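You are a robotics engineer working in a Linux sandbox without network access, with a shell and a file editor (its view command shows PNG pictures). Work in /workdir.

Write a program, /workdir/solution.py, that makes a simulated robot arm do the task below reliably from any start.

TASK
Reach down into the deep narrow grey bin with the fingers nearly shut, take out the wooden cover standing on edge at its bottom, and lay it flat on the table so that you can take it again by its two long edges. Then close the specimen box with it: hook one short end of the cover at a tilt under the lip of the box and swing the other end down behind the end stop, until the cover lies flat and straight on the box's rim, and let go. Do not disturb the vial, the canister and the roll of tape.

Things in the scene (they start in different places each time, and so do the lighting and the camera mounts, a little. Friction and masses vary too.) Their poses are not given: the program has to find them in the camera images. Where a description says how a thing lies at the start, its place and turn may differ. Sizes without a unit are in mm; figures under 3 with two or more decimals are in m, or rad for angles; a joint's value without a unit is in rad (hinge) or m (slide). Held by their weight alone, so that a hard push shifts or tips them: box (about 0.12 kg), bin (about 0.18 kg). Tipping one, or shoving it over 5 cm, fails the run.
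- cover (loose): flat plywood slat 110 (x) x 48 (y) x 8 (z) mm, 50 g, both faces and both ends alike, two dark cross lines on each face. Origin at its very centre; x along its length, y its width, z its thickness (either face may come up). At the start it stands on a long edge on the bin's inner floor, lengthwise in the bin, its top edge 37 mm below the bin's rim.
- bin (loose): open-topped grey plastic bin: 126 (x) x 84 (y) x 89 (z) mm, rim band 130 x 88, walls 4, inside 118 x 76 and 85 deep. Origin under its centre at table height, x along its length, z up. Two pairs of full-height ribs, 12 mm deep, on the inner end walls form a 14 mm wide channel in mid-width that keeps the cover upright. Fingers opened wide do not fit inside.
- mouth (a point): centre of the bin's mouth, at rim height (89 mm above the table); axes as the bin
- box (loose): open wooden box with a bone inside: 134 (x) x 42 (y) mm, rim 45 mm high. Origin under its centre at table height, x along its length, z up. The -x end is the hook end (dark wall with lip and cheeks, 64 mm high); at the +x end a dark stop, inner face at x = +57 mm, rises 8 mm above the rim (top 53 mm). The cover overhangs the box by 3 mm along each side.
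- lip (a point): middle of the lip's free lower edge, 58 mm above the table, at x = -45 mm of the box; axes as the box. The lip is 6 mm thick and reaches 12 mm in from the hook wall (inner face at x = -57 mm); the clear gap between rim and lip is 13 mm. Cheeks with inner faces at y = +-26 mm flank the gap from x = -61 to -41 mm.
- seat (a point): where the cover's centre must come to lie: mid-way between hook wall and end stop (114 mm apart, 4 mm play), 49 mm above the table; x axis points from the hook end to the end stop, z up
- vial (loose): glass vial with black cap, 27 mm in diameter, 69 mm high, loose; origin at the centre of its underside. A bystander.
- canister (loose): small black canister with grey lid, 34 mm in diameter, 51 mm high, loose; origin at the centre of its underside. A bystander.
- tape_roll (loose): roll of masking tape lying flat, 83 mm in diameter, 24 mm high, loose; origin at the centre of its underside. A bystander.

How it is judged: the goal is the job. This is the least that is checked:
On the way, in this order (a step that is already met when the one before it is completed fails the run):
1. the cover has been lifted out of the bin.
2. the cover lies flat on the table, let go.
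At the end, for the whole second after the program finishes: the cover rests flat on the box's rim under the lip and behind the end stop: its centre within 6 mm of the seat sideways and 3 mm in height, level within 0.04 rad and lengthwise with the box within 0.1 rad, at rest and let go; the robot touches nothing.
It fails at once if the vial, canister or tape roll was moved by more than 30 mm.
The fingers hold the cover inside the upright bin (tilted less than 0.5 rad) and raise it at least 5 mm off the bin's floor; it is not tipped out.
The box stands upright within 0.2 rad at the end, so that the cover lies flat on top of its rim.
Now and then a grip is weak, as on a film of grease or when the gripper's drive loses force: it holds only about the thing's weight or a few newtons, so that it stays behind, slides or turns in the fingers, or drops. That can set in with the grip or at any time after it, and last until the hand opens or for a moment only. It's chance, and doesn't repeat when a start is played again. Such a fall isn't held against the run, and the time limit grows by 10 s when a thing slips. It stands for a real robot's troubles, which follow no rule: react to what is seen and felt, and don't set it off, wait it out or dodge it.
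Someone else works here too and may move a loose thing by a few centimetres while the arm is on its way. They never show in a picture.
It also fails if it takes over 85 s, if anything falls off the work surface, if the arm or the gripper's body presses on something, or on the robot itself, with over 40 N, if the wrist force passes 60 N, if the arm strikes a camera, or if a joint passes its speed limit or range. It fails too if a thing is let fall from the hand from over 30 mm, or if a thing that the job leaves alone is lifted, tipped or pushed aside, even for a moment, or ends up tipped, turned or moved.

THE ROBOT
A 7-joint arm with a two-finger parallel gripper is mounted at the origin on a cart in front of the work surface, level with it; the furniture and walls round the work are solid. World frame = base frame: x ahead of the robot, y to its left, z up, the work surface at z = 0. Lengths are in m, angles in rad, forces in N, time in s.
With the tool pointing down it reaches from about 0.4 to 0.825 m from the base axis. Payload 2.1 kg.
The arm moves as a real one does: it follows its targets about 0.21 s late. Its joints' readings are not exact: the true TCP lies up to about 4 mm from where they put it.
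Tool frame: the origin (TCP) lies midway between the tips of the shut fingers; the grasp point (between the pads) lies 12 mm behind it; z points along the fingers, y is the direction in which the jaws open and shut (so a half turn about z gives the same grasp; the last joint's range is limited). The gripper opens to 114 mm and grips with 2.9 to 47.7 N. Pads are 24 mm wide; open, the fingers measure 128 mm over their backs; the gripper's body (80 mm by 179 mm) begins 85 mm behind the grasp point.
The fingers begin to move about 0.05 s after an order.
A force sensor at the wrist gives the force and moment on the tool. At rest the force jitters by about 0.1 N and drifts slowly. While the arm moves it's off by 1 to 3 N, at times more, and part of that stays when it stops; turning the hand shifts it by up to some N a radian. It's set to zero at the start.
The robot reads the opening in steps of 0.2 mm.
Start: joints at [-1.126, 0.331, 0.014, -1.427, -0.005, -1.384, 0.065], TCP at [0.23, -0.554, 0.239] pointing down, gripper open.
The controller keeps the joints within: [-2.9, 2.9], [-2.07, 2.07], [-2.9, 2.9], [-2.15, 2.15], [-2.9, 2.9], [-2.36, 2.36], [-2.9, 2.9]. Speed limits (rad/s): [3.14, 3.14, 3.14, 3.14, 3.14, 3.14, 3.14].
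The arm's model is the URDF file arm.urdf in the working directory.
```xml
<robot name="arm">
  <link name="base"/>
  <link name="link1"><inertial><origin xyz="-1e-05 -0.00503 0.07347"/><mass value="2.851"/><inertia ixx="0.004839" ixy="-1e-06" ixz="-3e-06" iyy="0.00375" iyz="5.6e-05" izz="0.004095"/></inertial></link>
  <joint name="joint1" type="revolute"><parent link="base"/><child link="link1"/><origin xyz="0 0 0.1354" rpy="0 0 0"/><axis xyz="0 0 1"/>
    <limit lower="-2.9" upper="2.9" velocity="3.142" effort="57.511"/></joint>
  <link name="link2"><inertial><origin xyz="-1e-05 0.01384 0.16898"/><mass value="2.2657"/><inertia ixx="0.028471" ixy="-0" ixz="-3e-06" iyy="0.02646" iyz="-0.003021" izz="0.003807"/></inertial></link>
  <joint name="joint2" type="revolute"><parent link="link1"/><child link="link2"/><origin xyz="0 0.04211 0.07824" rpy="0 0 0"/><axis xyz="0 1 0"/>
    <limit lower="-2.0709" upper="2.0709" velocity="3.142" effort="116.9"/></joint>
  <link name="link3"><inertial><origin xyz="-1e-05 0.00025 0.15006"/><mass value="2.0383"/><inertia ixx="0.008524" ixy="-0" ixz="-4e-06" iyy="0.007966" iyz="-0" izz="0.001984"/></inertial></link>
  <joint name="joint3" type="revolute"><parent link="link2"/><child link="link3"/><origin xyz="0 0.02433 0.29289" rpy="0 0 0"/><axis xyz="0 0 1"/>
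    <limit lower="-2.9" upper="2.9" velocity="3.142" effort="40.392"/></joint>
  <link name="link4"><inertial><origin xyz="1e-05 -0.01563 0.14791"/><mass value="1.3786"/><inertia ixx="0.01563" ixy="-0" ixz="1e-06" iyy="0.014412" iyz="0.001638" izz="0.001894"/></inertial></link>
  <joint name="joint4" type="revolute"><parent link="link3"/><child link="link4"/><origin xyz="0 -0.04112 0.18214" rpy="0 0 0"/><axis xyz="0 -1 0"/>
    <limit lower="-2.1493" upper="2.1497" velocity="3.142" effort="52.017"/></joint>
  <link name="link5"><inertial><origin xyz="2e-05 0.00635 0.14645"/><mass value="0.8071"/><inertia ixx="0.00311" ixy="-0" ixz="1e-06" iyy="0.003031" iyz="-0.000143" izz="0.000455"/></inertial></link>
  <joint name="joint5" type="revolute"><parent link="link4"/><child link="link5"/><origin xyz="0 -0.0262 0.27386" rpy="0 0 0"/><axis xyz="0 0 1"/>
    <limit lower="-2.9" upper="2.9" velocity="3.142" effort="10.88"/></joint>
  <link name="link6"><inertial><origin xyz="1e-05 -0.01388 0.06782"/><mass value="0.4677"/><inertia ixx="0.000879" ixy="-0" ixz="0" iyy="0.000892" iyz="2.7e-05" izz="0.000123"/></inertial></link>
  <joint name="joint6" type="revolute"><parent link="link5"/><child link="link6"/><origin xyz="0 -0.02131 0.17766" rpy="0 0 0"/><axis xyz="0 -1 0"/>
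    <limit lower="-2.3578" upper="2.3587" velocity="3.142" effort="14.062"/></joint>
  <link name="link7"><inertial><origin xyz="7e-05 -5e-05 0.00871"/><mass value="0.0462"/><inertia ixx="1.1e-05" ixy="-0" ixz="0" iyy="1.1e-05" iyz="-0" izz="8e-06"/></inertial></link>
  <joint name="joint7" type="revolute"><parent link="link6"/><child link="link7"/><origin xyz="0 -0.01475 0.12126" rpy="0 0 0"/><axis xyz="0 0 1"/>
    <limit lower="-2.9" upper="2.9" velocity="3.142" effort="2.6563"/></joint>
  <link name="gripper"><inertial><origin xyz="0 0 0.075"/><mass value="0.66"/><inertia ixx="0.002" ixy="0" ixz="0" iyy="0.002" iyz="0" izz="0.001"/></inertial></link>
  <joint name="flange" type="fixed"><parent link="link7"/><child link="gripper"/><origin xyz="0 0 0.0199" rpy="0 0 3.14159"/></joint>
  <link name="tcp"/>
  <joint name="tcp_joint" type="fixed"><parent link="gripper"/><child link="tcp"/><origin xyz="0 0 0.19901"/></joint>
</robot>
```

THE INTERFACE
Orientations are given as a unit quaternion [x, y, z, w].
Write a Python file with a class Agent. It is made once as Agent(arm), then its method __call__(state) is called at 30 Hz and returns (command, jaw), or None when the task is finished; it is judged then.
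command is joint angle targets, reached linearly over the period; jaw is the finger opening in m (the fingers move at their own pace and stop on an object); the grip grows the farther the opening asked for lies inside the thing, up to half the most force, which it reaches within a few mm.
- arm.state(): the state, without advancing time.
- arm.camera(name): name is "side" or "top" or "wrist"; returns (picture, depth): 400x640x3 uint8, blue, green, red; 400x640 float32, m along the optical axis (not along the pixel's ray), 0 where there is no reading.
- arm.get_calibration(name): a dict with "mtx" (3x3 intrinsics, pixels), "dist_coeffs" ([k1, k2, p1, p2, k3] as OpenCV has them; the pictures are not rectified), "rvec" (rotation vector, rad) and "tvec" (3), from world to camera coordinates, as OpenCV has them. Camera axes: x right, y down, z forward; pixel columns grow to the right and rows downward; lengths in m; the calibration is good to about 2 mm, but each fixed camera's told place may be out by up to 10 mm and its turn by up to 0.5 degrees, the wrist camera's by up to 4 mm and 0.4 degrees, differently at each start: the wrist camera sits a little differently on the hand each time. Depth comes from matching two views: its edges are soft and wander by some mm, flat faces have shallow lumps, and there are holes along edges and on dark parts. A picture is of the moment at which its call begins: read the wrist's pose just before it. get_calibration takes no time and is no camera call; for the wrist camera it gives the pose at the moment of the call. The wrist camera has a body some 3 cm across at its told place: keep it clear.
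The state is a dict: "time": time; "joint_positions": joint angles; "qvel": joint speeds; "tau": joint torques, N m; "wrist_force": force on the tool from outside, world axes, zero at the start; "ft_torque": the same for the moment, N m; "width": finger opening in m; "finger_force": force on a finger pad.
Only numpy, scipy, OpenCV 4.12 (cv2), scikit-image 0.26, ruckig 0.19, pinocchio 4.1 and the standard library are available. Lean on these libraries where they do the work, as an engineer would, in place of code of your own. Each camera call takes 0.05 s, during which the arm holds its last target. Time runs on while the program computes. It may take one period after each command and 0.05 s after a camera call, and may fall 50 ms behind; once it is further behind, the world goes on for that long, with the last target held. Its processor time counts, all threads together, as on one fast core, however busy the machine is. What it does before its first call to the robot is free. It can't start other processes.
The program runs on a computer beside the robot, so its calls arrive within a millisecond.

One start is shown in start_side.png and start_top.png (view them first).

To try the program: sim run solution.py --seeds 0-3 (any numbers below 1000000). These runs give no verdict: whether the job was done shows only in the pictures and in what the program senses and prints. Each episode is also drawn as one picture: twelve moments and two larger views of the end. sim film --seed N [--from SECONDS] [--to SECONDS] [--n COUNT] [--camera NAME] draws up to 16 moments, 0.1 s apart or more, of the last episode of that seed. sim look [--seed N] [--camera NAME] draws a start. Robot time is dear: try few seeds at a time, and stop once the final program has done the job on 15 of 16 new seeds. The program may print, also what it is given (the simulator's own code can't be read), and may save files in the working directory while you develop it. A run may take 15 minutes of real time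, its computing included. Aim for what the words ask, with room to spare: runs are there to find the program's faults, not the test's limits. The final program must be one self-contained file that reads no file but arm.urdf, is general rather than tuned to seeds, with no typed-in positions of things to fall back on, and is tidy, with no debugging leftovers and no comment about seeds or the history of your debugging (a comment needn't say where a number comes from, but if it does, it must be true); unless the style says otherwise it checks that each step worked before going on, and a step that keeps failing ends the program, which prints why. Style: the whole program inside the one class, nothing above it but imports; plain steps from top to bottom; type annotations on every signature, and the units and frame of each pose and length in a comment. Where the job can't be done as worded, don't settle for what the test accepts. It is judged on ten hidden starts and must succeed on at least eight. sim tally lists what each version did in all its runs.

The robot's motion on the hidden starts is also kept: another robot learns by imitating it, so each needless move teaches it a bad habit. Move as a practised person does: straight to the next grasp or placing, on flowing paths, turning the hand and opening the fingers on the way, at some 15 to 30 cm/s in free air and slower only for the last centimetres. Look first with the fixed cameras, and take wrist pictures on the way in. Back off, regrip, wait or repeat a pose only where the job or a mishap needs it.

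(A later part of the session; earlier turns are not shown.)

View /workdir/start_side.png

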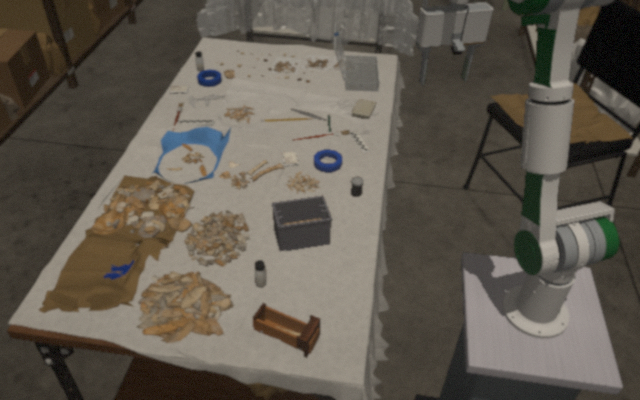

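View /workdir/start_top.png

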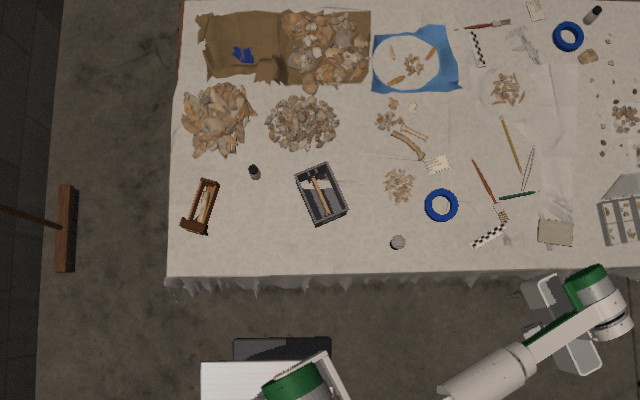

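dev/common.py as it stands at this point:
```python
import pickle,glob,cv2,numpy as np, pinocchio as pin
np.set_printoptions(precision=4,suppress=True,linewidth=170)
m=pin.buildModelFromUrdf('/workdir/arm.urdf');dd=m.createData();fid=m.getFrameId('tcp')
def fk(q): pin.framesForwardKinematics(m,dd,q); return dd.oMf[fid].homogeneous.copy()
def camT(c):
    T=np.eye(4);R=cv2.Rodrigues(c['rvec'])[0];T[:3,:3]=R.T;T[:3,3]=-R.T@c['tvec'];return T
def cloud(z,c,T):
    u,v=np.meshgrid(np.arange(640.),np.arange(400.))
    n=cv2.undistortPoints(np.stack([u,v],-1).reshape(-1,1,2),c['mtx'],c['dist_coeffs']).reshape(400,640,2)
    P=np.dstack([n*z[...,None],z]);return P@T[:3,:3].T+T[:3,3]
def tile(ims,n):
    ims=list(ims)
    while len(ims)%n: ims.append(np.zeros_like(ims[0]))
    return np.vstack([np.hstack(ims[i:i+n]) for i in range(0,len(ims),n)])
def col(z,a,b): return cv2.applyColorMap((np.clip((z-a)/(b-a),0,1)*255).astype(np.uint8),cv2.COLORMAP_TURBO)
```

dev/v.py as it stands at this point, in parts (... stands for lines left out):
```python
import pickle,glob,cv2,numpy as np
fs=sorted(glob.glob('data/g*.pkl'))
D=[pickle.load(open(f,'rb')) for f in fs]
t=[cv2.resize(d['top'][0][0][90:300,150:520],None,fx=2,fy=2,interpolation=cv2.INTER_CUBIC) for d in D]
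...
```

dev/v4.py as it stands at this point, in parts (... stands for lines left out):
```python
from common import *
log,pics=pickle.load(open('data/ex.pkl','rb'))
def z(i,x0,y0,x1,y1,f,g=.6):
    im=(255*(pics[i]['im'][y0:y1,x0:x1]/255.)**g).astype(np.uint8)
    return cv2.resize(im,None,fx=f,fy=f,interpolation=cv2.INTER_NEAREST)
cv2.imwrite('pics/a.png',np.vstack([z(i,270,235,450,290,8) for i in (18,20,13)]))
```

```bash
cd /workdir; cat > solution.py <<'E'
import itertools
from types import SimpleNamespace
from typing import Any, Callable, Iterator, Sequence

import cv2
import numpy as np
import pinocchio as pin
import ruckig
from scipy.spatial.transform import Rotation


class Agent:
    """Takes the cover out of the bin, lays it flat, takes it again and closes the box with it.

    Lengths are in m, angles in rad, forces in N and times in s unless a comment says otherwise.
    A pose is a 4x4 matrix in the world frame (z = 0 on the table) unless a comment names another frame.
    The steps are generators: each bare yield lets one control period pass. A step that finds
    that it has not worked raises RuntimeError and is tried again.
    """

    PERIOD = 1 / 30  # s
    TRIES = 4  # per step
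    FAST, MEDIUM, SLOW = 0.28, 0.16, 0.05  # m/s of the TCP
    FORCE_LIMIT = 14.0  # N at the wrist, taken for a collision

    LENGTH, WIDTH, THICKNESS = 0.110, 0.048, 0.008  # m, the cover along its x, y and z
    BIN_FLOOR, BIN_RIM = 0.004, 0.089  # m above the table
    BOX_RIM, BOX_TOP = 0.045, 0.064  # m above the table
    CLOTH = 0.001  # m, how far the cloth shows above the level on which things rest

    NARROW_JAW, WIDE_JAW = 0.026, 0.066  # m, openings round the cover's faces and round its long edges
    PINCH_DEPTH = 0.022  # m, how far the fingertips reach down over the standing cover
    TIP_GAP = 0.0012  # m, from the lying cover's underside up to the fingertips
    LEAN = 0.6  # rad from upright, at which the cover is set on the table
    HOOK_TILT = 0.15  # rad, at which the cover goes under the lip
    HOOK_GAP = 0.0016  # m, from the box's rim up to the cover's low end while it slides in

    # Blocks as (x0, x1, y0, y1, z0, z1) in mm, each in its thing's own frame.
    COVER_BLOCKS = [(-55, 55, -24, 24, -4, 4)]
    BIN_BLOCKS = [(-63, 63, -42, 42, 0, 87), (-65, 65, -44, 44, 80, 87)]
    BIN_WALLS = [(-65, 65, -44, -38, 0, 89), (-65, 65, 38, 44, 0, 89), (-65, -59, -44, 44, 0, 89),
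                 (59, 65, -44, 44, 0, 89), (-59, -47, -10, 10, 0, 89), (47, 59, -10, 10, 0, 89)]
    BOX_BLOCKS = [(-60, 67, -20.4, 20.4, 0, 45), (-64, -57, -30.5, 30.5, 1, 62.7), (-57, -45, -26, 26, 58, 62.7),
                  (-64, -41, 26, 30.5, 29, 62.7), (-64, -41, -30.5, -26, 29, 62.7), (57.5, 65, -20.3, 20.3, 45, 53)]
    BOX_WALLS = [(-60, 67, -21, -17, 0, 45), (-60, 67, 17, 21, 0, 45), (-65, -44, -31, 31, 0, 64),
                 (57, 66, -21, 21, 0, 53), (-60, 60, -21, 21, 0, 15)]

    CELL = 0.004  # m, side of a cell of the height map
    MAP_CORNER = np.array([0.2, -0.64])  # m, world x and y of the map's first cell
    MAP_SHAPE = (176, 320)  # cells along world x and y: what the arm can reach of the table

    DOWN = np.diag([1.0, -1.0, -1.0, 1.0])  # turns a frame with z up into the tool's frame, fingers down

    def __init__(self, arm: Any) -> None:
        cv2.setNumThreads(1)
        self.arm = arm
        self.model = pin.buildModelFromUrdf("arm.urdf")
        self.data = self.model.createData()
        self.tcp = self.model.getFrameId("tcp")
        self.planner = ruckig.Ruckig(1)
        self.trials = np.random.default_rng(0).uniform(-2, 2, (1500, 6))  # trial offsets of a fit, in sigmas
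        self.trials[0] = 0
        self.rectifiers = {}

        self.state = arm.state()
        self.joints = np.array(self.state["joint_positions"])  # rad, the last command
        self.jaw = self.state["width"]  # m, the opening asked for
        self.goal = self.coordinates(self.forward(self.joints))  # where the strokes under way will end
        self.strokes = []
        self.force_bias = np.zeros(3)  # N, world axes

        # The wrist camera's pose in the tool frame, as told and as corrected by the look of the fingers.
        self.told_mount = np.linalg.inv(self.forward(self.joints)) @ self.camera_pose(arm.get_calibration("wrist"))
        self.mount = self.told_mount
        self.mount_weight = 0.0
        self.slope = np.zeros(2)  # of the table along x and y of the frame that the joint readings give
        self.level = np.eye(4)  # takes poses from that frame to the world frame
        self.heights = np.full(self.MAP_SHAPE, np.nan, np.float32)  # m; 0 on bare cloth, NaN off the table

        self.bin = self.box = self.cover = None  # poses
        self.held = None  # the cover's pose in the tool frame while it is in the hand
        self.grip_width = 0.0  # m, the opening on the held cover
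        self.script = self.job()

    def __call__(self, state: dict) -> tuple[np.ndarray, float] | None:
        self.state = state
        try:
            next(self.script)
        except StopIteration:
            return None
        for stroke in self.strokes:
            stroke.time += self.PERIOD
        self.strokes = [stroke for stroke in self.strokes if stroke.time < stroke.profile.duration]
        self.joints = self.inverse(self.goal - self.remaining(), self.joints)
        return self.joints, self.jaw

    # ---------------------------------------------------------------- the job

    def job(self) -> Iterator[None]:
        try:
            self.survey()
            yield from self.insist(self.lay_out)
            yield from self.insist(self.close_box)
            print("The box is closed.")
        except RuntimeError as trouble:
            print(f"Giving up: {trouble}.")

    def insist(self, step: Callable[[], Iterator[None]]) -> Iterator[None]:
        """Runs a step until it works, backing off and looking for the cover after each mishap."""
        for attempt in range(self.TRIES):
            try:
                if attempt:
                    yield from self.recover()
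                yield from step()
                return
            except RuntimeError as trouble:
                print(f"{self.state['time']:.1f} s, {step.__name__}: {trouble}")
                self.halt()
                reason = trouble
        raise RuntimeError(f"{step.__name__} failed {self.TRIES} times, last because {reason}")

    def survey(self) -> None:
        """Finds the bin and the box with the top camera."""
        view = self.look("top")
        self.bin = self.search(view, self.BIN_WALLS, np.arange(0, np.pi, 0.1))
        self.box = self.search(view, self.BOX_WALLS, np.arange(-np.pi, np.pi, 0.1))
        if self.bin is None or self.box is None:
            raise RuntimeError("the top camera does not show both the bin and the box")
        self.cover = self.cover_in_bin()

    def lay_out(self) -> Iterator[None]:
        """Takes the cover from where it is and leaves it flat on the table."""
        if self.held is None:
            if self.lies_on_table():
                return
            yield from self.take_cover()
        yield from self.lay_down()
        if not self.lies_on_table():
            raise RuntimeError("the cover does not lie flat on the table")

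    def close_box(self) -> Iterator[None]:
        """Takes the cover by its long edges and leaves it seated on the box."""
        if self.held is None and self.is_seated():
            return
        if self.is_on_edge() or (self.held is not None and abs(self.held[2, 0]) > 0.45):
            yield from self.lay_out()
        if self.held is None:
            yield from self.take_cover()
        if not self.is_under_lip():
            yield from self.carry_to_box()
        yield from self.hook_and_swing()
        yield from self.let_go()
        if not self.is_seated():
            raise RuntimeError("the cover is not seated")

    def take_cover(self) -> Iterator[None]:
        """Grips a standing cover by its faces and a lying one by its long edges."""
        on_edge = self.is_on_edge()
        in_bin = self.is_in_bin()
        opening, size = (self.NARROW_JAW, self.THICKNESS) if on_edge else (self.WIDE_JAW, self.WIDTH)

        def watch(view: SimpleNamespace) -> None:
            self.calibrate(view)
            if in_bin:
                self.track_bin(view)
            else:
                self.track_cover(view)

        def above() -> np.ndarray:
            grasp = self.grasp()
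            rise = self.BIN_RIM + 0.055 - grasp[2, 3] if in_bin else 0.035  # m, back along the fingers
            return grasp @ self.pose(z=-max(rise, 0.035))

        if self.distance(above()) > 0.25:
            yield from self.approach(above, lambda view: self.calibrate(view), self.FAST, near=0.25, every=0.6)
        self.jaw = opening
        if self.distance(above()) > 0.012:
            yield from self.approach(above, watch, self.FAST, near=0.04 if in_bin else 0.01)
        while abs(self.state["width"] - opening) > 0.02:
            yield from self.tick()
        yield from self.close_in(self.grasp, watch, self.MEDIUM if in_bin else 0.1, near=0.02)
        yield from self.settle(0.002)

        self.jaw = max(size - 0.01, 0.0)
        yield from self.wait_for_fingers()
        if abs(self.state["width"] - size) > 0.003:
            raise RuntimeError("the fingers did not close on the cover")
        self.held = np.linalg.inv(self.hand()) @ self.cover
        self.held = self.square_in_jaws(self.held, on_edge)
        self.grip_width = self.state["width"]

    def grasp(self) -> np.ndarray:
        """The tool's pose for gripping the cover as it now lies or stands."""
        if self.is_on_edge():
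            across = self.cover[:3, 2]
            down = across * across[2] - [0, 0, 1]
            down /= np.linalg.norm(down)
            # m, from the cover's centre up to its rim
            top = np.min([self.LENGTH / 2, self.WIDTH / 2] / np.maximum(abs(down @ self.cover[:3, :2]), 1e-6))
            grasp = np.eye(4)
            grasp[:3] = np.c_[np.cross(across, down), across, down, self.cover[:3, 3] + down * (self.PINCH_DEPTH - top)]
        else:
            face_up = self.cover if self.cover[2, 2] > 0 else self.cover @ self.DOWN
            grasp = face_up @ self.pose(z=self.TIP_GAP - self.THICKNESS / 2) @ self.DOWN
        outward = grasp[:2, 3] / np.linalg.norm(grasp[:2, 3])
        turned = self.pose(*self.goal)[:2, 0] * (self.distance(grasp) < 0.15)
        return grasp if grasp[:2, 0] @ (outward + turned) > 0 else grasp @ self.pose(yaw=np.pi)

    def lay_down(self) -> Iterator[None]:
        """Carries the cover to a free place, sets it down and lowers it on to its face."""
        on_edge = self.is_on_edge()
        self.look("top")
        site, side = self.choose_site()
        lean = self.LEAN if on_edge else 0.0

        def set_down() -> np.ndarray:
            # The cover's pose over the site: flat, or leaning with its low edge on the site's border.
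            border = self.pose(y=-side * self.WIDTH / 2, z=0.0015)
            raised = self.pose(roll=side * (np.pi / 2 - lean) * on_edge)
            cover = site @ border @ raised @ self.pose(y=side * self.WIDTH / 2, z=self.THICKNESS / 2)
            return self.tool_for(cover, site @ self.pose(roll=-side * lean))

        def above() -> np.ndarray:
            return self.pose(z=height - set_down()[2, 3]) @ set_down()

        def watch(view: SimpleNamespace) -> None:
            self.track_held(view)

        height = yield from self.lift(site)
        yield from self.approach(above, watch, self.FAST, near=0.05)
        yield from self.close_in(lambda: self.pose(z=0.012) @ set_down(), watch, self.MEDIUM, near=0.02)
        self.aim(set_down(), self.SLOW)
        yield from self.settle(0.001, until_touch=True)

        self.held = None
        self.cover = site @ self.pose(z=self.THICKNESS / 2)
        self.jaw = self.WIDE_JAW
        if on_edge:
            # The cover sinks with the lower finger as the hand opens, then slips off its tip.
            yield from self.pause(0.25)
            self.aim(self.drawn_back(site, side), self.SLOW)
            yield from self.travel(0.001)
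        else:
            yield from self.wait_for_fingers()
        self.aim(site @ self.pose(z=0.04) @ self.DOWN, self.MEDIUM)
        yield from self.travel(0.0)
        view = self.look("wrist")
        self.calibrate(view)
        self.track_cover(view)

    def drawn_back(self, site: np.ndarray, side: int) -> np.ndarray:
        """The tool's pose with the lower fingertip just above the table and just clear of the laid cover."""
        fingertip = self.pose(y=side * (self.WIDTH / 2 + 0.008), z=0.0075, roll=-side * self.LEAN)
        return site @ fingertip @ self.pose(y=-side * self.WIDE_JAW / 2) @ self.DOWN

    def lift(self, destination: np.ndarray) -> Iterator[None]:
        """Raises the cover until it clears all on the way to a pose; returns the TCP's height to carry it at."""
        hand = self.hand()
        cover = hand @ self.held
        hang = hand[2, 3] - self.move(cover, self.solid(self.COVER_BLOCKS)[0])[:, 2].min()  # m below the TCP
        way = np.zeros(self.MAP_SHAPE, np.uint8)
        ends = [tuple(int(i) for i in self.cells(pose[:2, 3])[::-1]) for pose in (hand, destination)]
        cv2.line(way, *ends, 1, int(0.15 / self.CELL))
        tallest = np.clip(np.nanmax(self.heights[way > 0], initial=0), self.BOX_TOP, self.BIN_RIM)
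        height = max(tallest + max(hang, 0) + 0.025, hand[2, 3])
        self.aim(self.pose(z=height - hand[2, 3]) @ self.target(), self.FAST if hang < 0.01 else 0.2)
        yield from self.travel(0.035 if hang < 0.01 else 0.022)
        return height

    def hooked(self, x: float, gap: float, tilt: float) -> np.ndarray:
        """The tool's pose that puts the cover's low end at x along the box, a gap above the rim, at a tilt."""
        low_end = self.box @ self.pose(x=x, z=self.BOX_RIM + gap, pitch=-tilt)
        return self.tool_for(low_end @ self.pose(x=self.LENGTH / 2, z=self.THICKNESS / 2), low_end)

    def carry_to_box(self) -> Iterator[None]:
        """Brings the tilted cover's low end down to just above the rim, in front of the cheeks."""
        height = yield from self.lift(self.box)
        gap = height - self.BOX_RIM - 0.008  # m, of the low end above the rim
        yield from self.approach(lambda: self.hooked(-0.024, gap, self.HOOK_TILT), self.track_box_and_cover,
                                 self.FAST, near=0.012)
        yield from self.close_in(lambda: self.hooked(-0.034, self.HOOK_GAP, self.HOOK_TILT),
                                 self.track_box_and_cover, 0.08, near=0.0005)

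    def hook_and_swing(self) -> Iterator[None]:
        """Slides the low end under the lip and swings the other end down behind the end stop."""
        yield from self.close_in(lambda: self.hooked(-0.0545, self.HOOK_GAP, self.HOOK_TILT),
                                 self.track_box_and_cover, self.SLOW, near=0.0005, every=1.0)
        self.aim(self.hooked(-self.LENGTH / 2, 0.0003, 0.0), self.SLOW, turn_rate=0.35)
        yield from self.settle(0.0005, until_touch=True)

    def let_go(self) -> Iterator[None]:
        """Opens the hand, rises clear and looks at the box and the cover."""
        self.cover = self.hand() @ self.held
        self.held = None
        self.jaw = self.WIDE_JAW
        yield from self.pause(0.15)
        self.aim(self.pose(z=0.06) @ self.target(), self.MEDIUM)
        yield from self.settle(0.005)
        view = self.look("wrist")
        self.track_cover(view)
        self.track_box(view)

    def recover(self) -> Iterator[None]:
        """Backs off after a mishap and, if the hand is empty, finds the cover again."""
        yield from self.pause(0.2)
        if self.held is not None:
            self.aim(self.pose(z=0.02) @ self.target(), self.MEDIUM)
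            yield from self.travel(0.002)
            return
        self.jaw = min(max(self.state["width"] + 0.012, self.NARROW_JAW), self.WIDE_JAW)
        yield from self.wait_for_fingers()
        x, y, z, yaw = self.goal[:4]
        self.aim(self.pose(x, y, max(z, self.BIN_RIM + 0.04), yaw) @ self.DOWN, self.MEDIUM)
        yield from self.travel(0.01)
        self.jaw = self.WIDE_JAW
        for place in (self.target(), self.bin, self.box):
            self.aim(self.pose(*place[:2, 3], self.BIN_RIM + 0.06, yaw) @ self.DOWN, self.FAST)
            yield from self.settle(0.01)
            view = self.look("wrist")
            self.follow_bin(view)
            self.follow_box(view)
            if self.find_cover(view):
                return
        raise RuntimeError("the cover is nowhere to be seen")

    # ---------------------------------------------------------------- where the cover is

    def cover_pose(self) -> np.ndarray:
        return self.cover if self.held is None else self.hand() @ self.held

    def cover_in_bin(self) -> np.ndarray:
        """The cover's pose when it stands in the bin's channel."""
        return self.bin @ self.pose(z=self.BIN_FLOOR + self.WIDTH / 2, roll=np.pi / 2)

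    def is_on_edge(self) -> bool:
        return abs(self.cover[2, 2]) < 0.7 if self.held is None else abs(self.held[1, 2]) > 0.7

    def is_in_bin(self) -> bool:
        x, y, z = (np.linalg.inv(self.bin) @ self.cover)[:3, 3]
        return abs(x) < 0.06 and abs(y) < 0.04 and z < self.BIN_RIM

    def lies_on_table(self) -> bool:
        return abs(self.cover[2, 2]) > np.cos(0.06) and self.cover[2, 3] < self.THICKNESS

    def is_under_lip(self) -> bool:
        cover = np.linalg.inv(self.box) @ self.cover_pose()
        x, y, z = cover[:3, 3] - np.sign(cover[0, 0]) * cover[:3, 0] * self.LENGTH / 2  # m, box frame
        return -0.06 < x < -0.042 and abs(y) < 0.006 and self.BOX_RIM < z < 0.056

    def is_seated(self) -> bool:
        cover = np.linalg.inv(self.box) @ self.cover
        x, y, z = cover[:3, 3] - [0, 0, self.BOX_RIM + self.THICKNESS / 2]  # m from the seat, box frame
        return np.hypot(x, y) < 0.005 and abs(z) < 0.0025 and np.hypot(*cover[:2, 2]) < 0.035 and abs(cover[1, 0]) < 0.08

    def square_in_jaws(self, held: np.ndarray, on_edge: bool) -> np.ndarray:
        """A cover's pose in the tool frame after the jaws have centred and squared it."""
        length = held[:3, 0] * np.copysign(1, held[0, 0])
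        squared = self.pose(held[0, 3], 0, held[2, 3], pitch=np.arctan2(-length[2], length[0])) @ self.DOWN
        return squared @ self.pose(roll=np.pi / 2 * on_edge)

    def tool_for(self, cover: np.ndarray, upright: np.ndarray) -> np.ndarray:
        """The tool's pose that puts the held cover at a pose, or at one that looks the same.

        Of these it takes the one nearest to pointing down the z axis of the pose `upright`.
        """
        flips = [np.diag([a, b, a * b, 1.0]) for a, b in itertools.product((1, -1), repeat=2)]
        tools = [cover @ flip @ np.linalg.inv(self.held) for flip in flips]
        outward = cover[:2, 3] / np.linalg.norm(cover[:2, 3])
        return max(tools, key=lambda tool: -4 * tool[:3, 2] @ upright[:3, 2] + tool[:2, 0] @ (outward + 0.6 * upright[:2, 0]))

    def choose_site(self) -> tuple[np.ndarray, int]:
        """A pose on bare cloth to lay the cover at, and the side (along its y) to which the hand leans."""
        step = 0.02  # m between the height classes
        blocked = [~(self.heights == 0)] + [self.heights > step * level for level in range(1, 5)]
        room = np.array([cv2.distanceTransform(np.uint8(~cells), cv2.DIST_L2, 3) for cells in blocked]) * self.CELL
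        hand, box = self.hand()[:2, 3], self.box[:2, 3]
        places = np.argwhere(room[0, ::3, ::3] > 0.04) * 3 * self.CELL + self.MAP_CORNER
        detour = np.linalg.norm(places - hand, axis=1) + np.linalg.norm(places - box, axis=1)
        reach = np.linalg.norm(places, axis=1)
        nearest = np.argsort(np.where((reach > 0.42) & (reach < 0.72), detour, np.inf))[:300]
        places, detour = places[nearest], detour[nearest]

        # Points in m: on the gripper's body in the tool frame, and on the table in the site's frame.
        rails = np.linspace(-0.04, 0.04, 4)
        body = [(x, y, -0.097) for x in rails for y in np.linspace(-0.09, 0.09, 7)]
        body = np.array(body + [(x, y, z) for x in rails for y in (-0.09, 0.09) for z in (-0.125, -0.155, -0.185)])
        landing = np.array([(x, y, 0) for x in np.linspace(-0.055, 0.055, 5) for y in (-0.036, -0.012, 0.012, 0.036)])
        hand_yaw, box_yaw = self.goal[3], np.arctan2(self.box[1, 0], self.box[0, 0])
        best = (np.inf, None, 0)
        for side in (1, -1):
            leaning = self.drawn_back(np.eye(4), side)
            probes = np.vstack([landing, self.move(leaning, body), self.move(self.DOWN, body)])
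            probes = probes[probes[:, 2] < self.BIN_RIM + 0.015]
            levels = np.clip((probes[:, 2] - 0.012) // step, 0, 4).astype(int)
            for yaw in np.arctan2(*(hand + box)[::-1]) + np.linspace(-1.4, 1.4, 15):
                turn = self.pose(yaw=yaw)
                cells = self.cells(places[:, None] + self.move(turn, probes)[:, :2])
                clearance = room[levels, cells[..., 0], cells[..., 1]].min(1)
                wrist = places + (turn @ leaning @ [0, 0, -0.34, 1])[:2]  # m, under the arm's sixth joint
                turning = abs(yaw - hand_yaw) + abs((yaw - box_yaw + np.pi / 2) % np.pi - np.pi / 2)
                cost = detour + 0.08 * turning - 8 * np.minimum(clearance, 0.032)
                cost[(clearance < 0.012) | (abs(np.linalg.norm(wrist, axis=1) - 0.66) > 0.19)] = np.inf
                if cost.min(initial=np.inf) < best[0]:
                    best = (cost.min(), self.pose(*places[cost.argmin()], yaw=yaw), side)
        if best[1] is None:
            raise RuntimeError("there is no free place to lay the cover")
        return best[1], best[2]

    # ---------------------------------------------------------------- tracking with the wrist camera

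    def calibrate(self, view: SimpleNamespace) -> None:
        """Corrects the wrist camera's pose on the hand by where the fingers show."""
        told = np.linalg.inv(self.told_mount)  # the tool's pose in the camera frame
        pivot = self.told_mount
        fingers = [self.move(told, part) for part in self.fingers(view.width)]
        alone = SimpleNamespace(**{**vars(view), "camera": np.eye(4), "blockers": []})
        shift, quality = self.fit(alone, fingers, np.eye(4), [0.0025] * 3 + [0.003] * 3, self.darker)
        if quality > 0.4 and view.still:
            self.mount_weight += quality ** 4
            self.mount = self.blend(self.mount, pivot @ np.linalg.inv(shift), quality ** 4 / self.mount_weight)

    def follow(self, view: SimpleNamespace, pose: np.ndarray, blocks: list, walls: list) -> np.ndarray | None:
        """The pose of a thing that stands on the table at or near a former pose, or None if it does not show."""
        sigma = [0.003, 0.003, 0.0003, 0.002, 0.002, 0.025]
        found, quality = self.fit(view, self.solid(blocks), pose, sigma, self.darker)
        if quality < 0.7:
            yaws = np.arctan2(pose[1, 0], pose[0, 0]) + np.arange(-0.5, 0.51, 0.1)
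            guess = self.search(view, walls, yaws, around=pose)
            if guess is not None:
                found, quality = max((found, quality), self.fit(view, self.solid(blocks), guess, sigma, self.darker),
                                     key=lambda result: result[1])
        return self.pose(*found[:2, 3], yaw=np.arctan2(found[1, 0], found[0, 0])) if quality > 0.5 else None

    def follow_bin(self, view: SimpleNamespace) -> None:
        found = self.follow(view, self.bin, self.BIN_BLOCKS, self.BIN_WALLS)
        if found is not None:
            self.bin = found

    def follow_box(self, view: SimpleNamespace) -> None:
        found = self.follow(view, self.box, self.BOX_BLOCKS, self.BOX_WALLS)
        if found is not None:
            self.box = found

    def track_bin(self, view: SimpleNamespace) -> None:
        """Updates the poses of the bin and of the cover in it."""
        inside = np.linalg.inv(self.bin) @ self.cover
        self.follow_bin(view)
        self.cover = self.bin @ inside

    def track_box(self, view: SimpleNamespace) -> None:
        """Updates the box's pose from what the cover leaves to be seen of it."""
        cover = self.cover if self.held is None else view.hand @ self.held
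        view.blockers = view.blockers + self.outlines(view, cover, self.solid(self.COVER_BLOCKS))
        self.follow_box(view)

    def track_box_and_cover(self, view: SimpleNamespace) -> None:
        self.track_held(view)
        self.track_box(view)

    def track_cover(self, view: SimpleNamespace) -> None:
        """Updates the pose of the cover that is out of the hand."""
        found, quality = self.fit_cover(view, self.cover)
        if quality > 0.6:
            self.cover = found
        elif not self.find_cover(view):
            raise RuntimeError("the cover is not where it was")
        if self.lies_on_table():
            self.cover = self.pose(*self.cover[:2, 3], self.THICKNESS / 2, np.arctan2(self.cover[1, 0], self.cover[0, 0]))

    def track_held(self, view: SimpleNamespace) -> None:
        """Updates the cover's pose in the hand, where it can slide between the pads and turn about the jaws' axis."""
        on_edge = self.is_on_edge()
        sigma = [0.003, 0.004, 0.0005, 0.005, 0.005, 0.06] if on_edge else [0.003, 0.0005, 0.002, 0.005, 0.06, 0.005]
        found, quality = self.fit(view, self.solid(self.COVER_BLOCKS), view.hand @ self.held, sigma, self.woodier, True)
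        if quality < 0.6:
            guesses = [view.hand @ self.held @ self.pose(yaw=turn * on_edge, pitch=turn * (not on_edge))
                       for turn in (-0.6, -0.4, -0.2, 0.2, 0.4, 0.6)]
            found, quality = max([(found, quality)] + [
                self.fit(view, self.solid(self.COVER_BLOCKS), guess, sigma, self.woodier, True) for guess in guesses],
                key=lambda result: result[1])
        if quality > 0.5:
            self.held = np.linalg.inv(view.hand) @ found

    def fit_cover(self, view: SimpleNamespace, guess: np.ndarray) -> tuple[np.ndarray, float]:
        sigma = [0.004, 0.004, 0.002, 0.03, 0.03, 0.04]
        return self.fit(view, self.solid(self.COVER_BLOCKS), guess, sigma, self.woodier, True)

    def find_cover(self, view: SimpleNamespace) -> bool:
        """Looks for the cover in a whole picture: in the bin's channel, and in every flat patch of its colour."""
        guesses = [self.cover_in_bin()]
        wood = (self.woodiness(view.colours) > 0.5) & (view.points[..., 2] > 0.004) & view.usable
        wood = cv2.morphologyEx(np.uint8(wood), cv2.MORPH_CLOSE, np.ones((5, 5), np.uint8))
        count, labels, boxes, _ = cv2.connectedComponentsWithStats(wood)
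        for label in 1 + np.argsort(-boxes[1:, cv2.CC_STAT_AREA])[:5]:
            patch = np.uint8(labels == label)
            core = view.points[(cv2.erode(patch, np.ones((3, 3), np.uint8)) > 0) & view.usable]
            if len(core) < 100:
                continue
            for _ in range(3):
                centre = core.mean(0)
                axes = np.linalg.eigh(np.cov(core.T))[1][:, ::-1]
                off_plane = abs((core - centre) @ axes[:, 2])
                core = core[off_plane <= np.percentile(off_plane, 85)]
            normal = axes[:, 2] * np.sign(axes[:, 2] @ (view.camera[:3, 3] - centre))
            plane = np.eye(4)
            plane[:3] = np.c_[axes[:, 0], np.cross(normal, axes[:, 0]), normal, centre]
            flat = self.move(np.linalg.inv(plane), view.points[(patch > 0) & view.usable])
            middle, size, angle = cv2.minAreaRect(np.float32(flat[abs(flat[:, 2]) < 0.003, :2]))
            if 0.05 < max(size) < 0.14 and min(size) < 0.07:
                yaw = np.radians(angle) + np.pi / 2 * (size[0] < size[1])
                guess = plane @ self.pose(*middle, -self.THICKNESS / 2, yaw)
                # m; part of the cover may be hidden, at either end or side
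                spare = np.maximum([self.LENGTH - max(size), self.WIDTH - min(size)], 0) / 2
                shifts = [(0,) if length < 0.005 else (-length, length) for length in spare]
                guesses += [guess @ self.pose(x, y) for x, y in itertools.product(*shifts)]
        found, quality = max((self.fit_cover(view, guess) for guess in guesses), key=lambda result: result[1])
        if quality > 0.5:
            self.cover = found
        return quality > 0.5

    # ---------------------------------------------------------------- pictures

    def look(self, name: str) -> SimpleNamespace:
        """Takes a picture, levels it by the table in it, and enters it in the height map."""
        state = self.arm.state()
        calibration = self.arm.get_calibration(name)
        image, depth = self.arm.camera(name)
        lens = np.array(calibration["mtx"])
        if name not in self.rectifiers:
            maps = cv2.initUndistortRectifyMap(lens, calibration["dist_coeffs"], None, lens, depth.shape[::-1], cv2.CV_32FC1)
            rows, columns = np.mgrid[:depth.shape[0]:2, :depth.shape[1]:2]
            self.rectifiers[name] = maps, np.float32(np.dstack([columns, rows, np.ones_like(rows)]) @ np.linalg.inv(lens).T)
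        maps, rays = self.rectifiers[name]
        image = cv2.GaussianBlur(np.float32(cv2.remap(image, *maps, cv2.INTER_LINEAR)), (3, 3), 0.6)
        depth = cv2.remap(depth, *maps, cv2.INTER_NEAREST)
        hand = self.forward(state["joint_positions"])
        camera = hand @ self.mount if name == "wrist" else self.camera_pose(calibration)
        points = self.move(np.float32(camera), rays * depth[::2, ::2, None])  # m, at every second pixel
        usable = depth[::2, ::2] > 0

        # The table's plane, from the points within the arm's reach that lie near it.
        few, colours = points[::4, ::4][usable[::4, ::4]], image[::8, ::8][usable[::4, ::4]]
        origin = hand[:2, 3] if name == "wrist" else camera[:2, 3]
        near = np.linalg.norm(few[:, :2] - origin, axis=1) < (0.25 if name == "wrist" else 0.6)
        near &= abs(few[:, 2]) < 0.03
        level, cloth = self.level, np.percentile(colours, 80, axis=0)
        if near.sum() > 300:
            few, colours = few[near], colours[near]
            terms = np.c_[few[:, :2] - origin, np.ones(len(few))]
            flat = colours.sum(1) > 0.8 * np.percentile(colours.sum(1), 80)
            for _ in range(4):
                plane = np.linalg.lstsq(terms[flat], few[flat, 2], rcond=None)[0]
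                misfit = few[:, 2] - terms @ plane
                flat &= abs(misfit) < 2.5 * misfit[flat].std()
            cloth = np.median(colours[flat], axis=0)
            if name == "wrist":
                self.slope += 0.35 * (plane[:2] - self.slope)
                pivot, slope = np.r_[origin, 0], self.slope
            else:
                pivot, slope = camera[:3, 3], plane[:2]
            level = (self.pose(*pivot) @ self.pose(z=self.CLOTH - plane[2], pitch=slope[0], roll=-slope[1])
                     @ self.pose(*-pivot))
        if name == "wrist":
            self.level = level
        view = SimpleNamespace(image=image / np.float32(cloth), depth=depth, lens=lens, camera=level @ camera,
                               hand=self.level @ hand, width=state["width"], points=self.move(np.float32(level), points),
                               still=abs(state["width"] - self.jaw) < 0.002)
        view.colours = view.image[::2, ::2]
        view.blockers = self.outlines(view, view.hand, self.fingers(view.width))

        robot = np.uint8(usable & (view.points[..., 2] > self.BIN_RIM + 0.025) & (name != "wrist"))
        carried = [] if self.held is None else self.outlines(view, view.hand @ self.held, self.solid(self.COVER_BLOCKS))
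        for outline in view.blockers + carried:
            cv2.fillConvexPoly(robot, np.int32(outline / 2), 1)
        view.usable = usable & (cv2.dilate(robot, np.ones((11, 11), np.uint8)) == 0)
        self.map_heights(view)
        return view

    def map_heights(self, view: SimpleNamespace) -> None:
        """Gives the view its own height map, and enters what it shows in the lasting one."""
        points, colours = view.points[view.usable], view.colours[view.usable]
        keep = (points[:, 2] > -0.015) & (points[:, 2] < self.BIN_RIM + 0.015)
        points, colours = points[keep], colours[keep]
        cells = np.ravel_multi_index(tuple(self.cells(points[:, :2]).T), self.MAP_SHAPE)
        blue, red = colours[:, 0], colours[:, 2]
        bare = (points[:, 2] < 0.014) & (abs(blue - 1) < 0.25) & (abs(blue - red) < 0.1)
        tops = np.full(self.heights.size, -1, np.float32)
        np.maximum.at(tops, cells, np.where(bare, 0, np.maximum(points[:, 2], 0.001)))
        tops = tops.reshape(self.MAP_SHAPE)
        seen = cv2.morphologyEx(np.uint8(tops >= 0), cv2.MORPH_CLOSE, np.ones((3, 3), np.uint8)) > 0
        tops = np.where(tops >= 0, tops, cv2.dilate(tops, np.ones((3, 3), np.uint8)))
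        tops = np.where(cv2.medianBlur(tops, 3) == 0, 0, tops)
        view.heights = np.where(seen, tops, np.nan).astype(np.float32)
        self.heights[seen] = tops[seen]

    def search(self, view: SimpleNamespace, walls: list, yaws: np.ndarray, around: np.ndarray | None = None
               ) -> np.ndarray | None:
        """The pose at which a thing's walls best match a view's height map, anywhere or around a pose."""
        half = 22  # cells from a template's middle to its border
        corner = np.zeros(2, int) if around is None else np.maximum(self.cells(around[:2, 3]) - half - 20, 0)
        size = self.MAP_SHAPE if around is None else (2 * half + 41,) * 2
        heights = view.heights[corner[0]:corner[0] + size[0], corner[1]:corner[1] + size[1]]
        seen, heights = np.float32(np.isfinite(heights)), np.nan_to_num(heights)
        fine = np.zeros((8 * half + 4,) * 2, np.float32)  # m, in cells of 1 mm
        for x0, x1, y0, y1, _, top in sorted(walls, key=lambda wall: wall[5]):
            fine[x0 + 90:x1 + 90, y0 + 90:y1 + 90] = top / 1000
        upright = cv2.resize(cv2.dilate(fine, np.ones((4, 4), np.uint8)), (2 * half + 1,) * 2, interpolation=cv2.INTER_AREA)
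        ground = cv2.morphologyEx(np.float32(upright > 0), cv2.MORPH_CLOSE, np.ones((21, 21), np.uint8), borderValue=0)
        ground = cv2.dilate(ground, np.ones((5, 5), np.uint8))
        best = (0.45, None)
        for yaw in yaws:
            turn = cv2.getRotationMatrix2D((half, half), np.degrees(yaw), 1)
            shape, mask = (cv2.warpAffine(plan, turn, plan.shape) for plan in (upright, ground))
            both, model, scene = (cv2.matchTemplate(a, b, cv2.TM_CCORR)
                                  for a, b in ((heights, shape), (seen, shape ** 2), (heights ** 2, mask)))
            match = 2 * both / (model + scene + 0.1 * (shape ** 2).sum())
            if match.max() > best[0]:
                cell = corner + half + np.unravel_index(match.argmax(), match.shape)
                best = (match.max(), self.pose(*(cell * self.CELL + self.MAP_CORNER), yaw=yaw))
        return best[1]

    def fit(self, view: SimpleNamespace, parts: list[np.ndarray], guess: np.ndarray, sigma: Sequence[float],
            contrast: Callable[[np.ndarray, np.ndarray], np.ndarray], with_depth: bool = False) -> tuple[np.ndarray, float]:
        """Fits a solid's silhouette to a picture; returns its pose and the share of the silhouette that was found.

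        `sigma` is how far the guess may be out, along (m) and about (rad) the solid's own axes.
        `contrast` rates, from 0 to 1, how well two colours suit the inside and the outside of its border.
        """
        sigma = np.array(sigma)
        twist = np.zeros(6)
        for reach in (20, 6):  # pixels searched to either side of the silhouette
            pose = np.linalg.inv(view.camera) @ guess @ pin.exp6(twist).homogeneous  # camera frame
            points, pixels, normals = self.silhouette(view, pose, parts)
            if len(points) < 30:
                return guess, 0.0
            seen = self.move(pose, points)
            pull = np.c_[normals, -(normals * seen[:, :2]).sum(1) / seen[:, 2]] * view.lens[0, 0] / seen[:, 2:] @ pose[:3, :3]
            motion = np.c_[pull, np.cross(points, pull)]  # pixels outward per unit of twist

            along = np.arange(-reach - 2.5, reach + 3)
            colours = cv2.remap(view.image, np.float32(pixels[:, None] + along[:, None] * normals[:, None]), None,
                                cv2.INTER_LINEAR, borderMode=cv2.BORDER_REPLICATE)
            inner, outer = colours[:, :-5], colours[:, 5:]
            rise = ((colours[:, 3:-2] - colours[:, 2:-3]) * (outer - inner)).sum(2) / (((outer - inner) ** 2).sum(2) + 0.002)
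            edges = contrast(inner, outer) * np.clip(rise, 0, 1)  # adds up to about 1 across a true border
            offsets = np.arange(-reach, reach + 1)

            step = np.zeros(6)
            if reach > 6:
                every = 1 + len(points) // 100
                soft = cv2.GaussianBlur(edges[::every], (9, 1), 1.5)
                soft[:, [0, -1]] = 0
                for spread in (1.0, 0.3):
                    steps = step + spread * self.trials * sigma
                    at = np.clip(np.rint(steps @ motion[::every].T), -reach, reach).astype(int) + reach
                    votes = soft[np.arange(len(soft)), at].mean(1)
                    step = steps[np.argmax(votes - 0.001 * ((steps / sigma) ** 2).sum(1))]
            slopes, gaps = self.depth_gaps(view, pose) if with_depth else (np.zeros((0, 6)), np.zeros(0))
            for _ in range(4):
                expected = motion @ step
                peak = offsets[np.argmax(edges * np.exp(-((offsets - expected[:, None]) / 3) ** 2), axis=1)]
                local = edges * (abs(offsets - peak[:, None]) <= 1)
                strength = local.sum(1)
                found = local @ offsets / (strength + 1e-9)
                weight = np.minimum(strength, 1) / (1 + (found - expected) ** 2) ** 2 * 150 / max(len(points), 150)
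                depth_weight = 1 / (1 + ((gaps - slopes @ step) / 0.002) ** 2) ** 2 / 0.002 ** 2
                rows, weights = np.vstack([motion, slopes]), np.r_[weight, depth_weight]
                step = np.linalg.solve(rows.T * weights @ rows + np.diag(sigma ** -2.0),
                                       rows.T * weights @ np.r_[found, gaps] - twist / sigma ** 2)
            twist = twist + step
        quality = np.mean((strength > 0.2) & (abs(found - motion @ step) < 1.5))
        if len(gaps):
            quality *= np.mean(abs(gaps - slopes @ step) < 0.004)
        return guess @ pin.exp6(twist).homogeneous, float(quality)

    def silhouette(self, view: SimpleNamespace, pose: np.ndarray, parts: list[np.ndarray]
                   ) -> tuple[np.ndarray, np.ndarray, np.ndarray]:
        """Unhidden points (m, own frame) on the silhouette of a solid at a pose in the camera frame,
        with their pixels and outward normals."""
        corners = [self.move(pose, part) for part in parts]
        if min(part[:, 2].min() for part in corners) < 0.03:
            return np.zeros((0, 3)), np.zeros((0, 2)), np.zeros((0, 2))
        hulls = [cv2.convexHull(np.float32(self.project(view, part)), returnPoints=False)[:, 0] for part in corners]
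        starts = np.vstack([part[hull] for part, hull in zip(parts, hulls)])
        ends = np.vstack([part[np.roll(hull, -1)] for part, hull in zip(parts, hulls)])
        sides = self.project(view, self.move(pose, ends)) - self.project(view, self.move(pose, starts))
        lengths = np.linalg.norm(sides, axis=1)
        counts = np.minimum(lengths // 3, 100).astype(int)
        side = np.repeat(np.arange(len(counts)), counts)
        share = (np.concatenate([np.arange(count) for count in counts]) + 1) / (counts[side] + 1)
        points = starts[side] + share[:, None] * (ends - starts)[side]
        normals = sides[side, ::-1] * [1, -1] / lengths[side, None]
        seen = self.move(pose, points)
        pixels = self.project(view, seen)

        keep = ((pixels > 5) & (pixels < np.array(view.depth.shape[::-1]) - 6)).all(1)
        for part, hull in zip(corners, hulls):
            outline = self.project(view, part)[hull]
            keep &= ~self.within(outline, pixels + 0.3 * normals, 0) & ~self.within(outline, pixels + 3 * normals, 0)
        for outline in view.blockers:
            keep &= ~self.within(outline, pixels, 4)
        columns, rows = np.int32(pixels[keep] - 2 * normals[keep]).T
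        depth = view.depth[rows, columns]
        keep[keep] = (depth == 0) | (depth > seen[keep, 2] - 0.025)
        return points[keep], pixels[keep], normals[keep]

    def depth_gaps(self, view: SimpleNamespace, pose: np.ndarray) -> tuple[np.ndarray, np.ndarray]:
        """For points on the faces of the cover at a pose in the camera frame: how they move outward
        per unit of twist, and how far (m) outside them the depth picture puts the surface."""
        camera = np.linalg.inv(pose)[:3, 3]  # m, cover frame
        up, side = np.sign(camera[2]), np.sign(camera[1])
        along = np.linspace(-0.045, 0.045, 13)
        points = np.array([(x, y, up * self.THICKNESS / 2) for x in along for y in np.linspace(-0.015, 0.015, 5)]
                          + [(x, side * self.WIDTH / 2, 0) for x in along])
        normals = np.array([(0, 0, up)] * (5 * len(along)) + [(0, side, 0)] * len(along))
        rays = points - camera
        seen = self.move(pose, points)
        pixels = self.project(view, seen)
        keep = ((pixels > 0) & (pixels < np.array(view.depth.shape[::-1]) - 1)).all(1)
        keep &= -(rays * normals).sum(1) > 0.4 * np.linalg.norm(rays, axis=1)
        for outline in view.blockers:
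            keep &= ~self.within(outline, pixels, 10)
        depth = np.zeros(len(points))
        depth[keep] = view.depth[tuple(np.rint(pixels[keep, ::-1]).astype(int).T)]
        keep &= depth > seen[:, 2] - 0.025
        gaps = (rays * normals).sum(1) * (depth / seen[:, 2] - 1)
        return np.c_[normals, np.cross(points, normals)][keep], gaps[keep]

    @staticmethod
    def darker(inner: np.ndarray, outer: np.ndarray) -> np.ndarray:
        """Contrast of a dark thing, best against the cloth; colours are relative to the cloth's."""
        inside, outside = inner[..., 0] + inner[..., 1], outer[..., 0] + outer[..., 1]
        return np.clip((1 - inside / (outside + 0.01)) / 0.2, 0, 1) * np.clip(outside / 1.7, 0.3, 1)

    def woodier(self, inner: np.ndarray, outer: np.ndarray) -> np.ndarray:
        """Contrast of the cover."""
        return np.clip(self.woodiness(inner) - self.woodiness(outer), 0, 1)

    @staticmethod
    def woodiness(colours: np.ndarray) -> np.ndarray:
        """1 for plywood, which is warmer than the cloth and yellower than the box, else 0."""
        blue, green, red = colours[..., 0], colours[..., 1], colours[..., 2]
        warmth = (red - blue) / (red + 0.02)
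        yellowness = (green - blue) / np.maximum(red - blue, 0.01)
        return np.clip((warmth - 0.08) / 0.08, 0, 1) * np.clip((yellowness - 0.45) / 0.1, 0, 1)

    def fingers(self, width: float) -> list[np.ndarray]:
        """The corners (m, tool frame) of both fingers and both pads at an opening."""
        wedge = np.array([(x, y, z) for x in (-11.7, 11.7) for y, z in ((2.9, 1.4), (6.8, 1.4), (2.9, -99), (10.9, -99))])
        one = [wedge / 1000] + self.solid([(-9.6, 9.6, -0.3, 4, -59, -2.4)])
        return [(part + [0, width / 2, 0]) * [1, side, 1] for side in (1, -1) for part in one]

    def outlines(self, view: SimpleNamespace, pose: np.ndarray, parts: list[np.ndarray]) -> list[np.ndarray]:
        """The convex polygons (pixels) that the parts of a solid at a pose cover in a view."""
        pose = np.linalg.inv(view.camera) @ pose
        return [cv2.convexHull(np.float32(self.project(view, self.move(pose, part))))[:, 0] for part in parts]

    @staticmethod
    def within(outline: np.ndarray, pixels: np.ndarray, margin: float) -> np.ndarray:
        """Which pixels lie inside a convex polygon grown by a margin (pixels)."""
        sides = np.roll(outline, -1, axis=0) - outline
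        normals = sides[:, ::-1] * [1, -1] / np.linalg.norm(sides, axis=1, keepdims=True)
        return (pixels @ normals.T - (outline * normals).sum(1) < margin).all(1)

    @staticmethod
    def project(view: SimpleNamespace, points: np.ndarray) -> np.ndarray:
        """The pixels of points (m, camera frame)."""
        return points[:, :2] / points[:, 2:] * view.lens[0, 0] + view.lens[:2, 2]

    def cells(self, places: np.ndarray) -> np.ndarray:
        """The height map's cells at places (m, world x and y)."""
        return np.clip(np.rint((places - self.MAP_CORNER) / self.CELL).astype(int), 0, np.array(self.MAP_SHAPE) - 1)

    # ---------------------------------------------------------------- motion

    def aim(self, pose: np.ndarray, speed: float, turn_rate: float = 1.2) -> None:
        """Adds a straight, smooth stroke from the TCP's present goal to a pose. Strokes that overlap blend."""
        goal = self.coordinates(np.linalg.inv(self.level) @ pose)
        shift = goal - self.goal
        size = max(np.linalg.norm(shift[:3]), 1e-6), max(np.linalg.norm(shift[3:]), 1e-6)  # m, rad
        limits = ruckig.InputParameter(1)
        limits.target_position = [1.0]
        limits.max_velocity = [min(speed / size[0], turn_rate / size[1], 10)]
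        limits.max_acceleration = [min(0.9 / size[0], 4 / size[1], 200)]
        limits.max_jerk = [min(6 / size[0], 25 / size[1], 4000)]
        profile = ruckig.Trajectory(1)
        self.planner.calculate(limits, profile)
        self.strokes.append(SimpleNamespace(shift=shift, profile=profile, time=0.0))
        self.goal = goal

    def remaining(self) -> np.ndarray:
        """What is left of the strokes under way, in coordinates."""
        return sum((stroke.shift * (1 - stroke.profile.at_time(stroke.time)[0][0]) for stroke in self.strokes), np.zeros(6))

    def left(self) -> float:
        """The way (m) still to be commanded; a turn counts as the way of a point 6 cm off its axis."""
        return float(np.linalg.norm(self.remaining() * [1, 1, 1, 0.06, 0.06, 0.06]))

    def halt(self) -> None:
        """Stops the hand where it is."""
        self.strokes = []
        self.goal = self.coordinates(self.forward(self.state["joint_positions"]))

    def approach(self, target: Callable[[], np.ndarray], watch: Callable[[SimpleNamespace], None], speed: float,
                 near: float, every: float = 0.4) -> Iterator[None]:
        """Heads for a pose, correcting it by a wrist picture every so many seconds, until it is near (m)."""
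        self.aim(target(), speed)
        while self.left() > near:
            yield from self.travel(near, every)
            watch(self.look("wrist"))
            self.aim(target(), speed)
            if self.left() < near + 0.003:
                return

    def close_in(self, target: Callable[[], np.ndarray], watch: Callable[[SimpleNamespace], None], speed: float,
                 near: float, every: float = 0.3) -> Iterator[None]:
        """An approach at close quarters, where a pose that jumps aside is not followed."""
        first = target()

        def checked() -> np.ndarray:
            if np.linalg.norm((target() - first)[:2, 3]) > 0.008:
                raise RuntimeError("things have shifted at close quarters")
            return target()

        yield from self.approach(checked, watch, speed, near, every)

    def travel(self, near: float, seconds: float = 20.0) -> Iterator[None]:
        """Lets the strokes run until no more than `near` (m) is left of them, or for some seconds."""
        for _ in range(round(seconds / self.PERIOD)):
            yield from self.tick()
            if self.left() <= near:
                return

    def settle(self, near: float, until_touch: bool = False) -> Iterator[None]:
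        """Waits until the TCP is near (m) its goal or, if so asked, until the hand bears on something."""
        unloaded = self.state["wrist_force"][2]
        overdue = 0.0
        while overdue < 0.6 and (self.strokes or self.distance(self.target()) > near):
            yield from self.tick()
            overdue += self.PERIOD * (not self.strokes)
            if until_touch and self.state["wrist_force"][2] - unloaded > 4.0:
                self.halt()
                return

    def pause(self, seconds: float) -> Iterator[None]:
        for _ in range(round(seconds / self.PERIOD)):
            yield from self.tick()

    def wait_for_fingers(self) -> Iterator[None]:
        """Waits until the fingers have stopped."""
        yield from self.pause(0.1)
        width = np.inf
        while abs(self.state["width"] - width) > 0.0005:
            width = self.state["width"]
            yield from self.tick()

    def tick(self) -> Iterator[None]:
        """Lets one period pass, then checks the grip and the wrist force."""
        yield
        if self.held is not None and self.state["width"] < self.grip_width - 0.003:
            self.cover, self.held = self.cover_pose(), None
            raise RuntimeError("the cover slipped out of the fingers")
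        force = self.state["wrist_force"] - self.force_bias
        self.force_bias += 0.01 * force
        if self.strokes and np.linalg.norm(force) > self.FORCE_LIMIT and self.remaining()[:3] @ force < 0:
            raise RuntimeError("the hand ran into something")

    # ---------------------------------------------------------------- geometry

    def hand(self) -> np.ndarray:
        """The tool's present pose."""
        return self.level @ self.forward(self.state["joint_positions"])

    def target(self) -> np.ndarray:
        """The tool's pose at the end of the strokes under way."""
        return self.level @ self.pose(*self.goal) @ self.DOWN

    def distance(self, pose: np.ndarray) -> float:
        """From the TCP to a pose, in m."""
        return float(np.linalg.norm((pose - self.hand())[:3, 3]))

    def forward(self, joints: np.ndarray) -> np.ndarray:
        """The tool's pose in the base frame at joint angles."""
        pin.framesForwardKinematics(self.model, self.data, np.asarray(joints))
        return self.data.oMf[self.tcp].homogeneous

    def inverse(self, coordinates: np.ndarray, joints: np.ndarray) -> np.ndarray:
        """Joint angles near the given ones that put the tool at coordinates, with the elbow drawn upright."""
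        tool = pin.SE3(self.pose(*coordinates) @ self.DOWN)
        start = joints
        joints = joints - 0.05 * joints[2] * np.eye(7)[2]
        mobility = np.diag([1, 1, 0.1, 1, 1, 1, 1])
        for _ in range(3):
            error = pin.log6(pin.SE3(self.forward(joints)).actInv(tool)).vector
            jacobian = pin.computeFrameJacobian(self.model, self.data, joints, self.tcp, pin.LOCAL)
            joints = joints + mobility @ jacobian.T @ np.linalg.solve(jacobian @ mobility @ jacobian.T + 1e-5 * np.eye(6), error)
            joints = np.clip(joints, self.model.lowerPositionLimit + 0.03, self.model.upperPositionLimit - 0.03)
        return start + (joints - start) / max(1, abs(joints - start).max() / (2.4 * self.PERIOD))

    def coordinates(self, tool: np.ndarray) -> np.ndarray:
        """A tool's pose as x, y, z (m) and yaw, pitch, roll (rad), the angles zero with the fingers down."""
        return np.r_[tool[:3, 3], pin.rpy.matrixToRpy((tool @ self.DOWN)[:3, :3])[::-1]]

    @staticmethod
    def pose(x: float = 0, y: float = 0, z: float = 0, yaw: float = 0, pitch: float = 0, roll: float = 0) -> np.ndarray:
        """A shift (m) with a turn (rad) about z, then about the new y, then about the new x."""
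        return pin.SE3(pin.rpy.rpyToMatrix(float(roll), float(pitch), float(yaw)), np.array([x, y, z], float)).homogeneous

    @staticmethod
    def camera_pose(calibration: dict) -> np.ndarray:
        """A camera's told pose in the base frame."""
        turn = Rotation.from_rotvec(np.ravel(calibration["rvec"])).as_matrix()
        return pin.SE3(turn, np.ravel(calibration["tvec"])).inverse().homogeneous

    @staticmethod
    def blend(first: np.ndarray, second: np.ndarray, share: float) -> np.ndarray:
        """The pose a share of the way from one pose to another."""
        return pin.SE3.Interpolate(pin.SE3(first), pin.SE3(second), share).homogeneous

    @staticmethod
    def move(pose: np.ndarray, points: np.ndarray) -> np.ndarray:
        """Takes points (m) from a pose's own frame to the frame it is given in."""
        return (points.reshape(-1, 3) @ pose[:3, :3].T + pose[:3, 3]).reshape(points.shape)

    @staticmethod
    def solid(blocks: list) -> list[np.ndarray]:
        """The corners (m) of blocks (mm)."""
        return [np.array(list(itertools.product(block[:2], block[2:4], block[4:]))) / 1000 for block in blocks]
E
cat > dev/off.py <<'E'
from common import *
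import sys,time;sys.path.insert(0,'/workdir')
from solution import Agent
class Fake:
    def __init__(s,st,cal): s.st=st;s.cal=cal;s.pic={}
    def state(s): return s.st
    def get_calibration(s,n): return s.cal[n]
    def camera(s,n): return s.pic[n]
def xyy(T): return np.r_[T[:3,3]*1000,np.arctan2(T[1,0],T[0,0])].round(3)
def dm(a): return (pin.log6(np.linalg.inv(a.told_mount)@a.mount).vector*1000).round(2)
def spy(a,out):
    f=a.fit
    def g(view,parts,guess,*r,**k):
        t=time.process_time();p,q=f(view,parts,guess,*r,**k);out.append((len(parts),round(q,2),round((time.process_time()-t)*1000)));return p,q
    a.fit=g
if __name__=='__main__':
  ims=[]
  for f in sorted(glob.glob('data/g*.pkl')):
    d=pickle.load(open(f,'rb'));arm=Fake(d['state'],{n:d[n][1] for n in('top','wrist')});arm.pic={n:d[n][0] for n in('top','wrist')}
    a=Agent(arm);o=[];spy(a,o);t=time.process_time();a.survey();t1=time.process_time();v=a.look('wrist');t2=time.process_time();a.calibrate(v)
    a.hand=lambda:a.bin;a.goal[3]=(xyy(a.bin)[3]+np.pi/2)%np.pi-np.pi/2;t3=time.process_time();site,side=a.choose_site();t4=time.process_time()
    print(xyy(a.bin),xyy(a.box),round(t1-t,3),round(t2-t1,3),round(t4-t3,3),o,dm(a),xyy(site),side)
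    im=col(np.nan_to_num(a.heights),0,.1);im[a.heights==0]=200;im[np.isnan(a.heights)]=0;im=cv2.resize(im,None,fx=3,fy=3,interpolation=0)
    for T,b in((site,(-55,55,-24,24,0,0)),(a.drawn_back(site,side),(-40,40,-90,90,-185,-97)),(a.bin,a.BIN_BLOCKS[1]),(a.box,a.BOX_BLOCKS[0]),(a.box,a.BOX_BLOCKS[1])):
        P=a.move(T,a.solid([b])[0]);u=np.int32(((P[:,:2]-a.MAP_CORNER)/a.CELL*3+1)[:,::-1]);cv2.polylines(im,[cv2.convexHull(u)],True,(255,0,255))
    ims.append(im[::-1,::-1][60:450,250:850])
  cv2.imwrite('pics/a.png',tile(ims,3))
  log,pics=pickle.load(open('data/ex.pkl','rb'))
  arm=Fake(pics[1]['s'],{'wrist':pics[1]['c'],'top':pics[0]['c']});arm.pic['top']=(pics[0]['im'],pics[0]['z']);a=Agent(arm);a.survey();o=[];spy(a,o)
  for i,p in enumerate(pics):
    if p['n']!='wrist':continue
    arm.st=p['s'];arm.pic['wrist']=(p['im'],p['z']);a.jaw=p['s']['width'];o.clear();t=time.process_time();v=a.look('wrist');t=time.process_time()-t;a.calibrate(v);a.follow_bin(v);a.follow_box(v)
    print(i,round(t,3),o,dm(a),xyy(a.bin),xyy(a.box),a.slope)
    if i in(3,4,5,21,22): o.clear();print('   cover',a.find_cover(v),o,(np.linalg.inv(a.bin)@a.cover)[:3,3]*1000)
E
export OMP_NUM_THREADS=1 OPENBLAS_NUM_THREADS=1; python3 dev/off.py
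```

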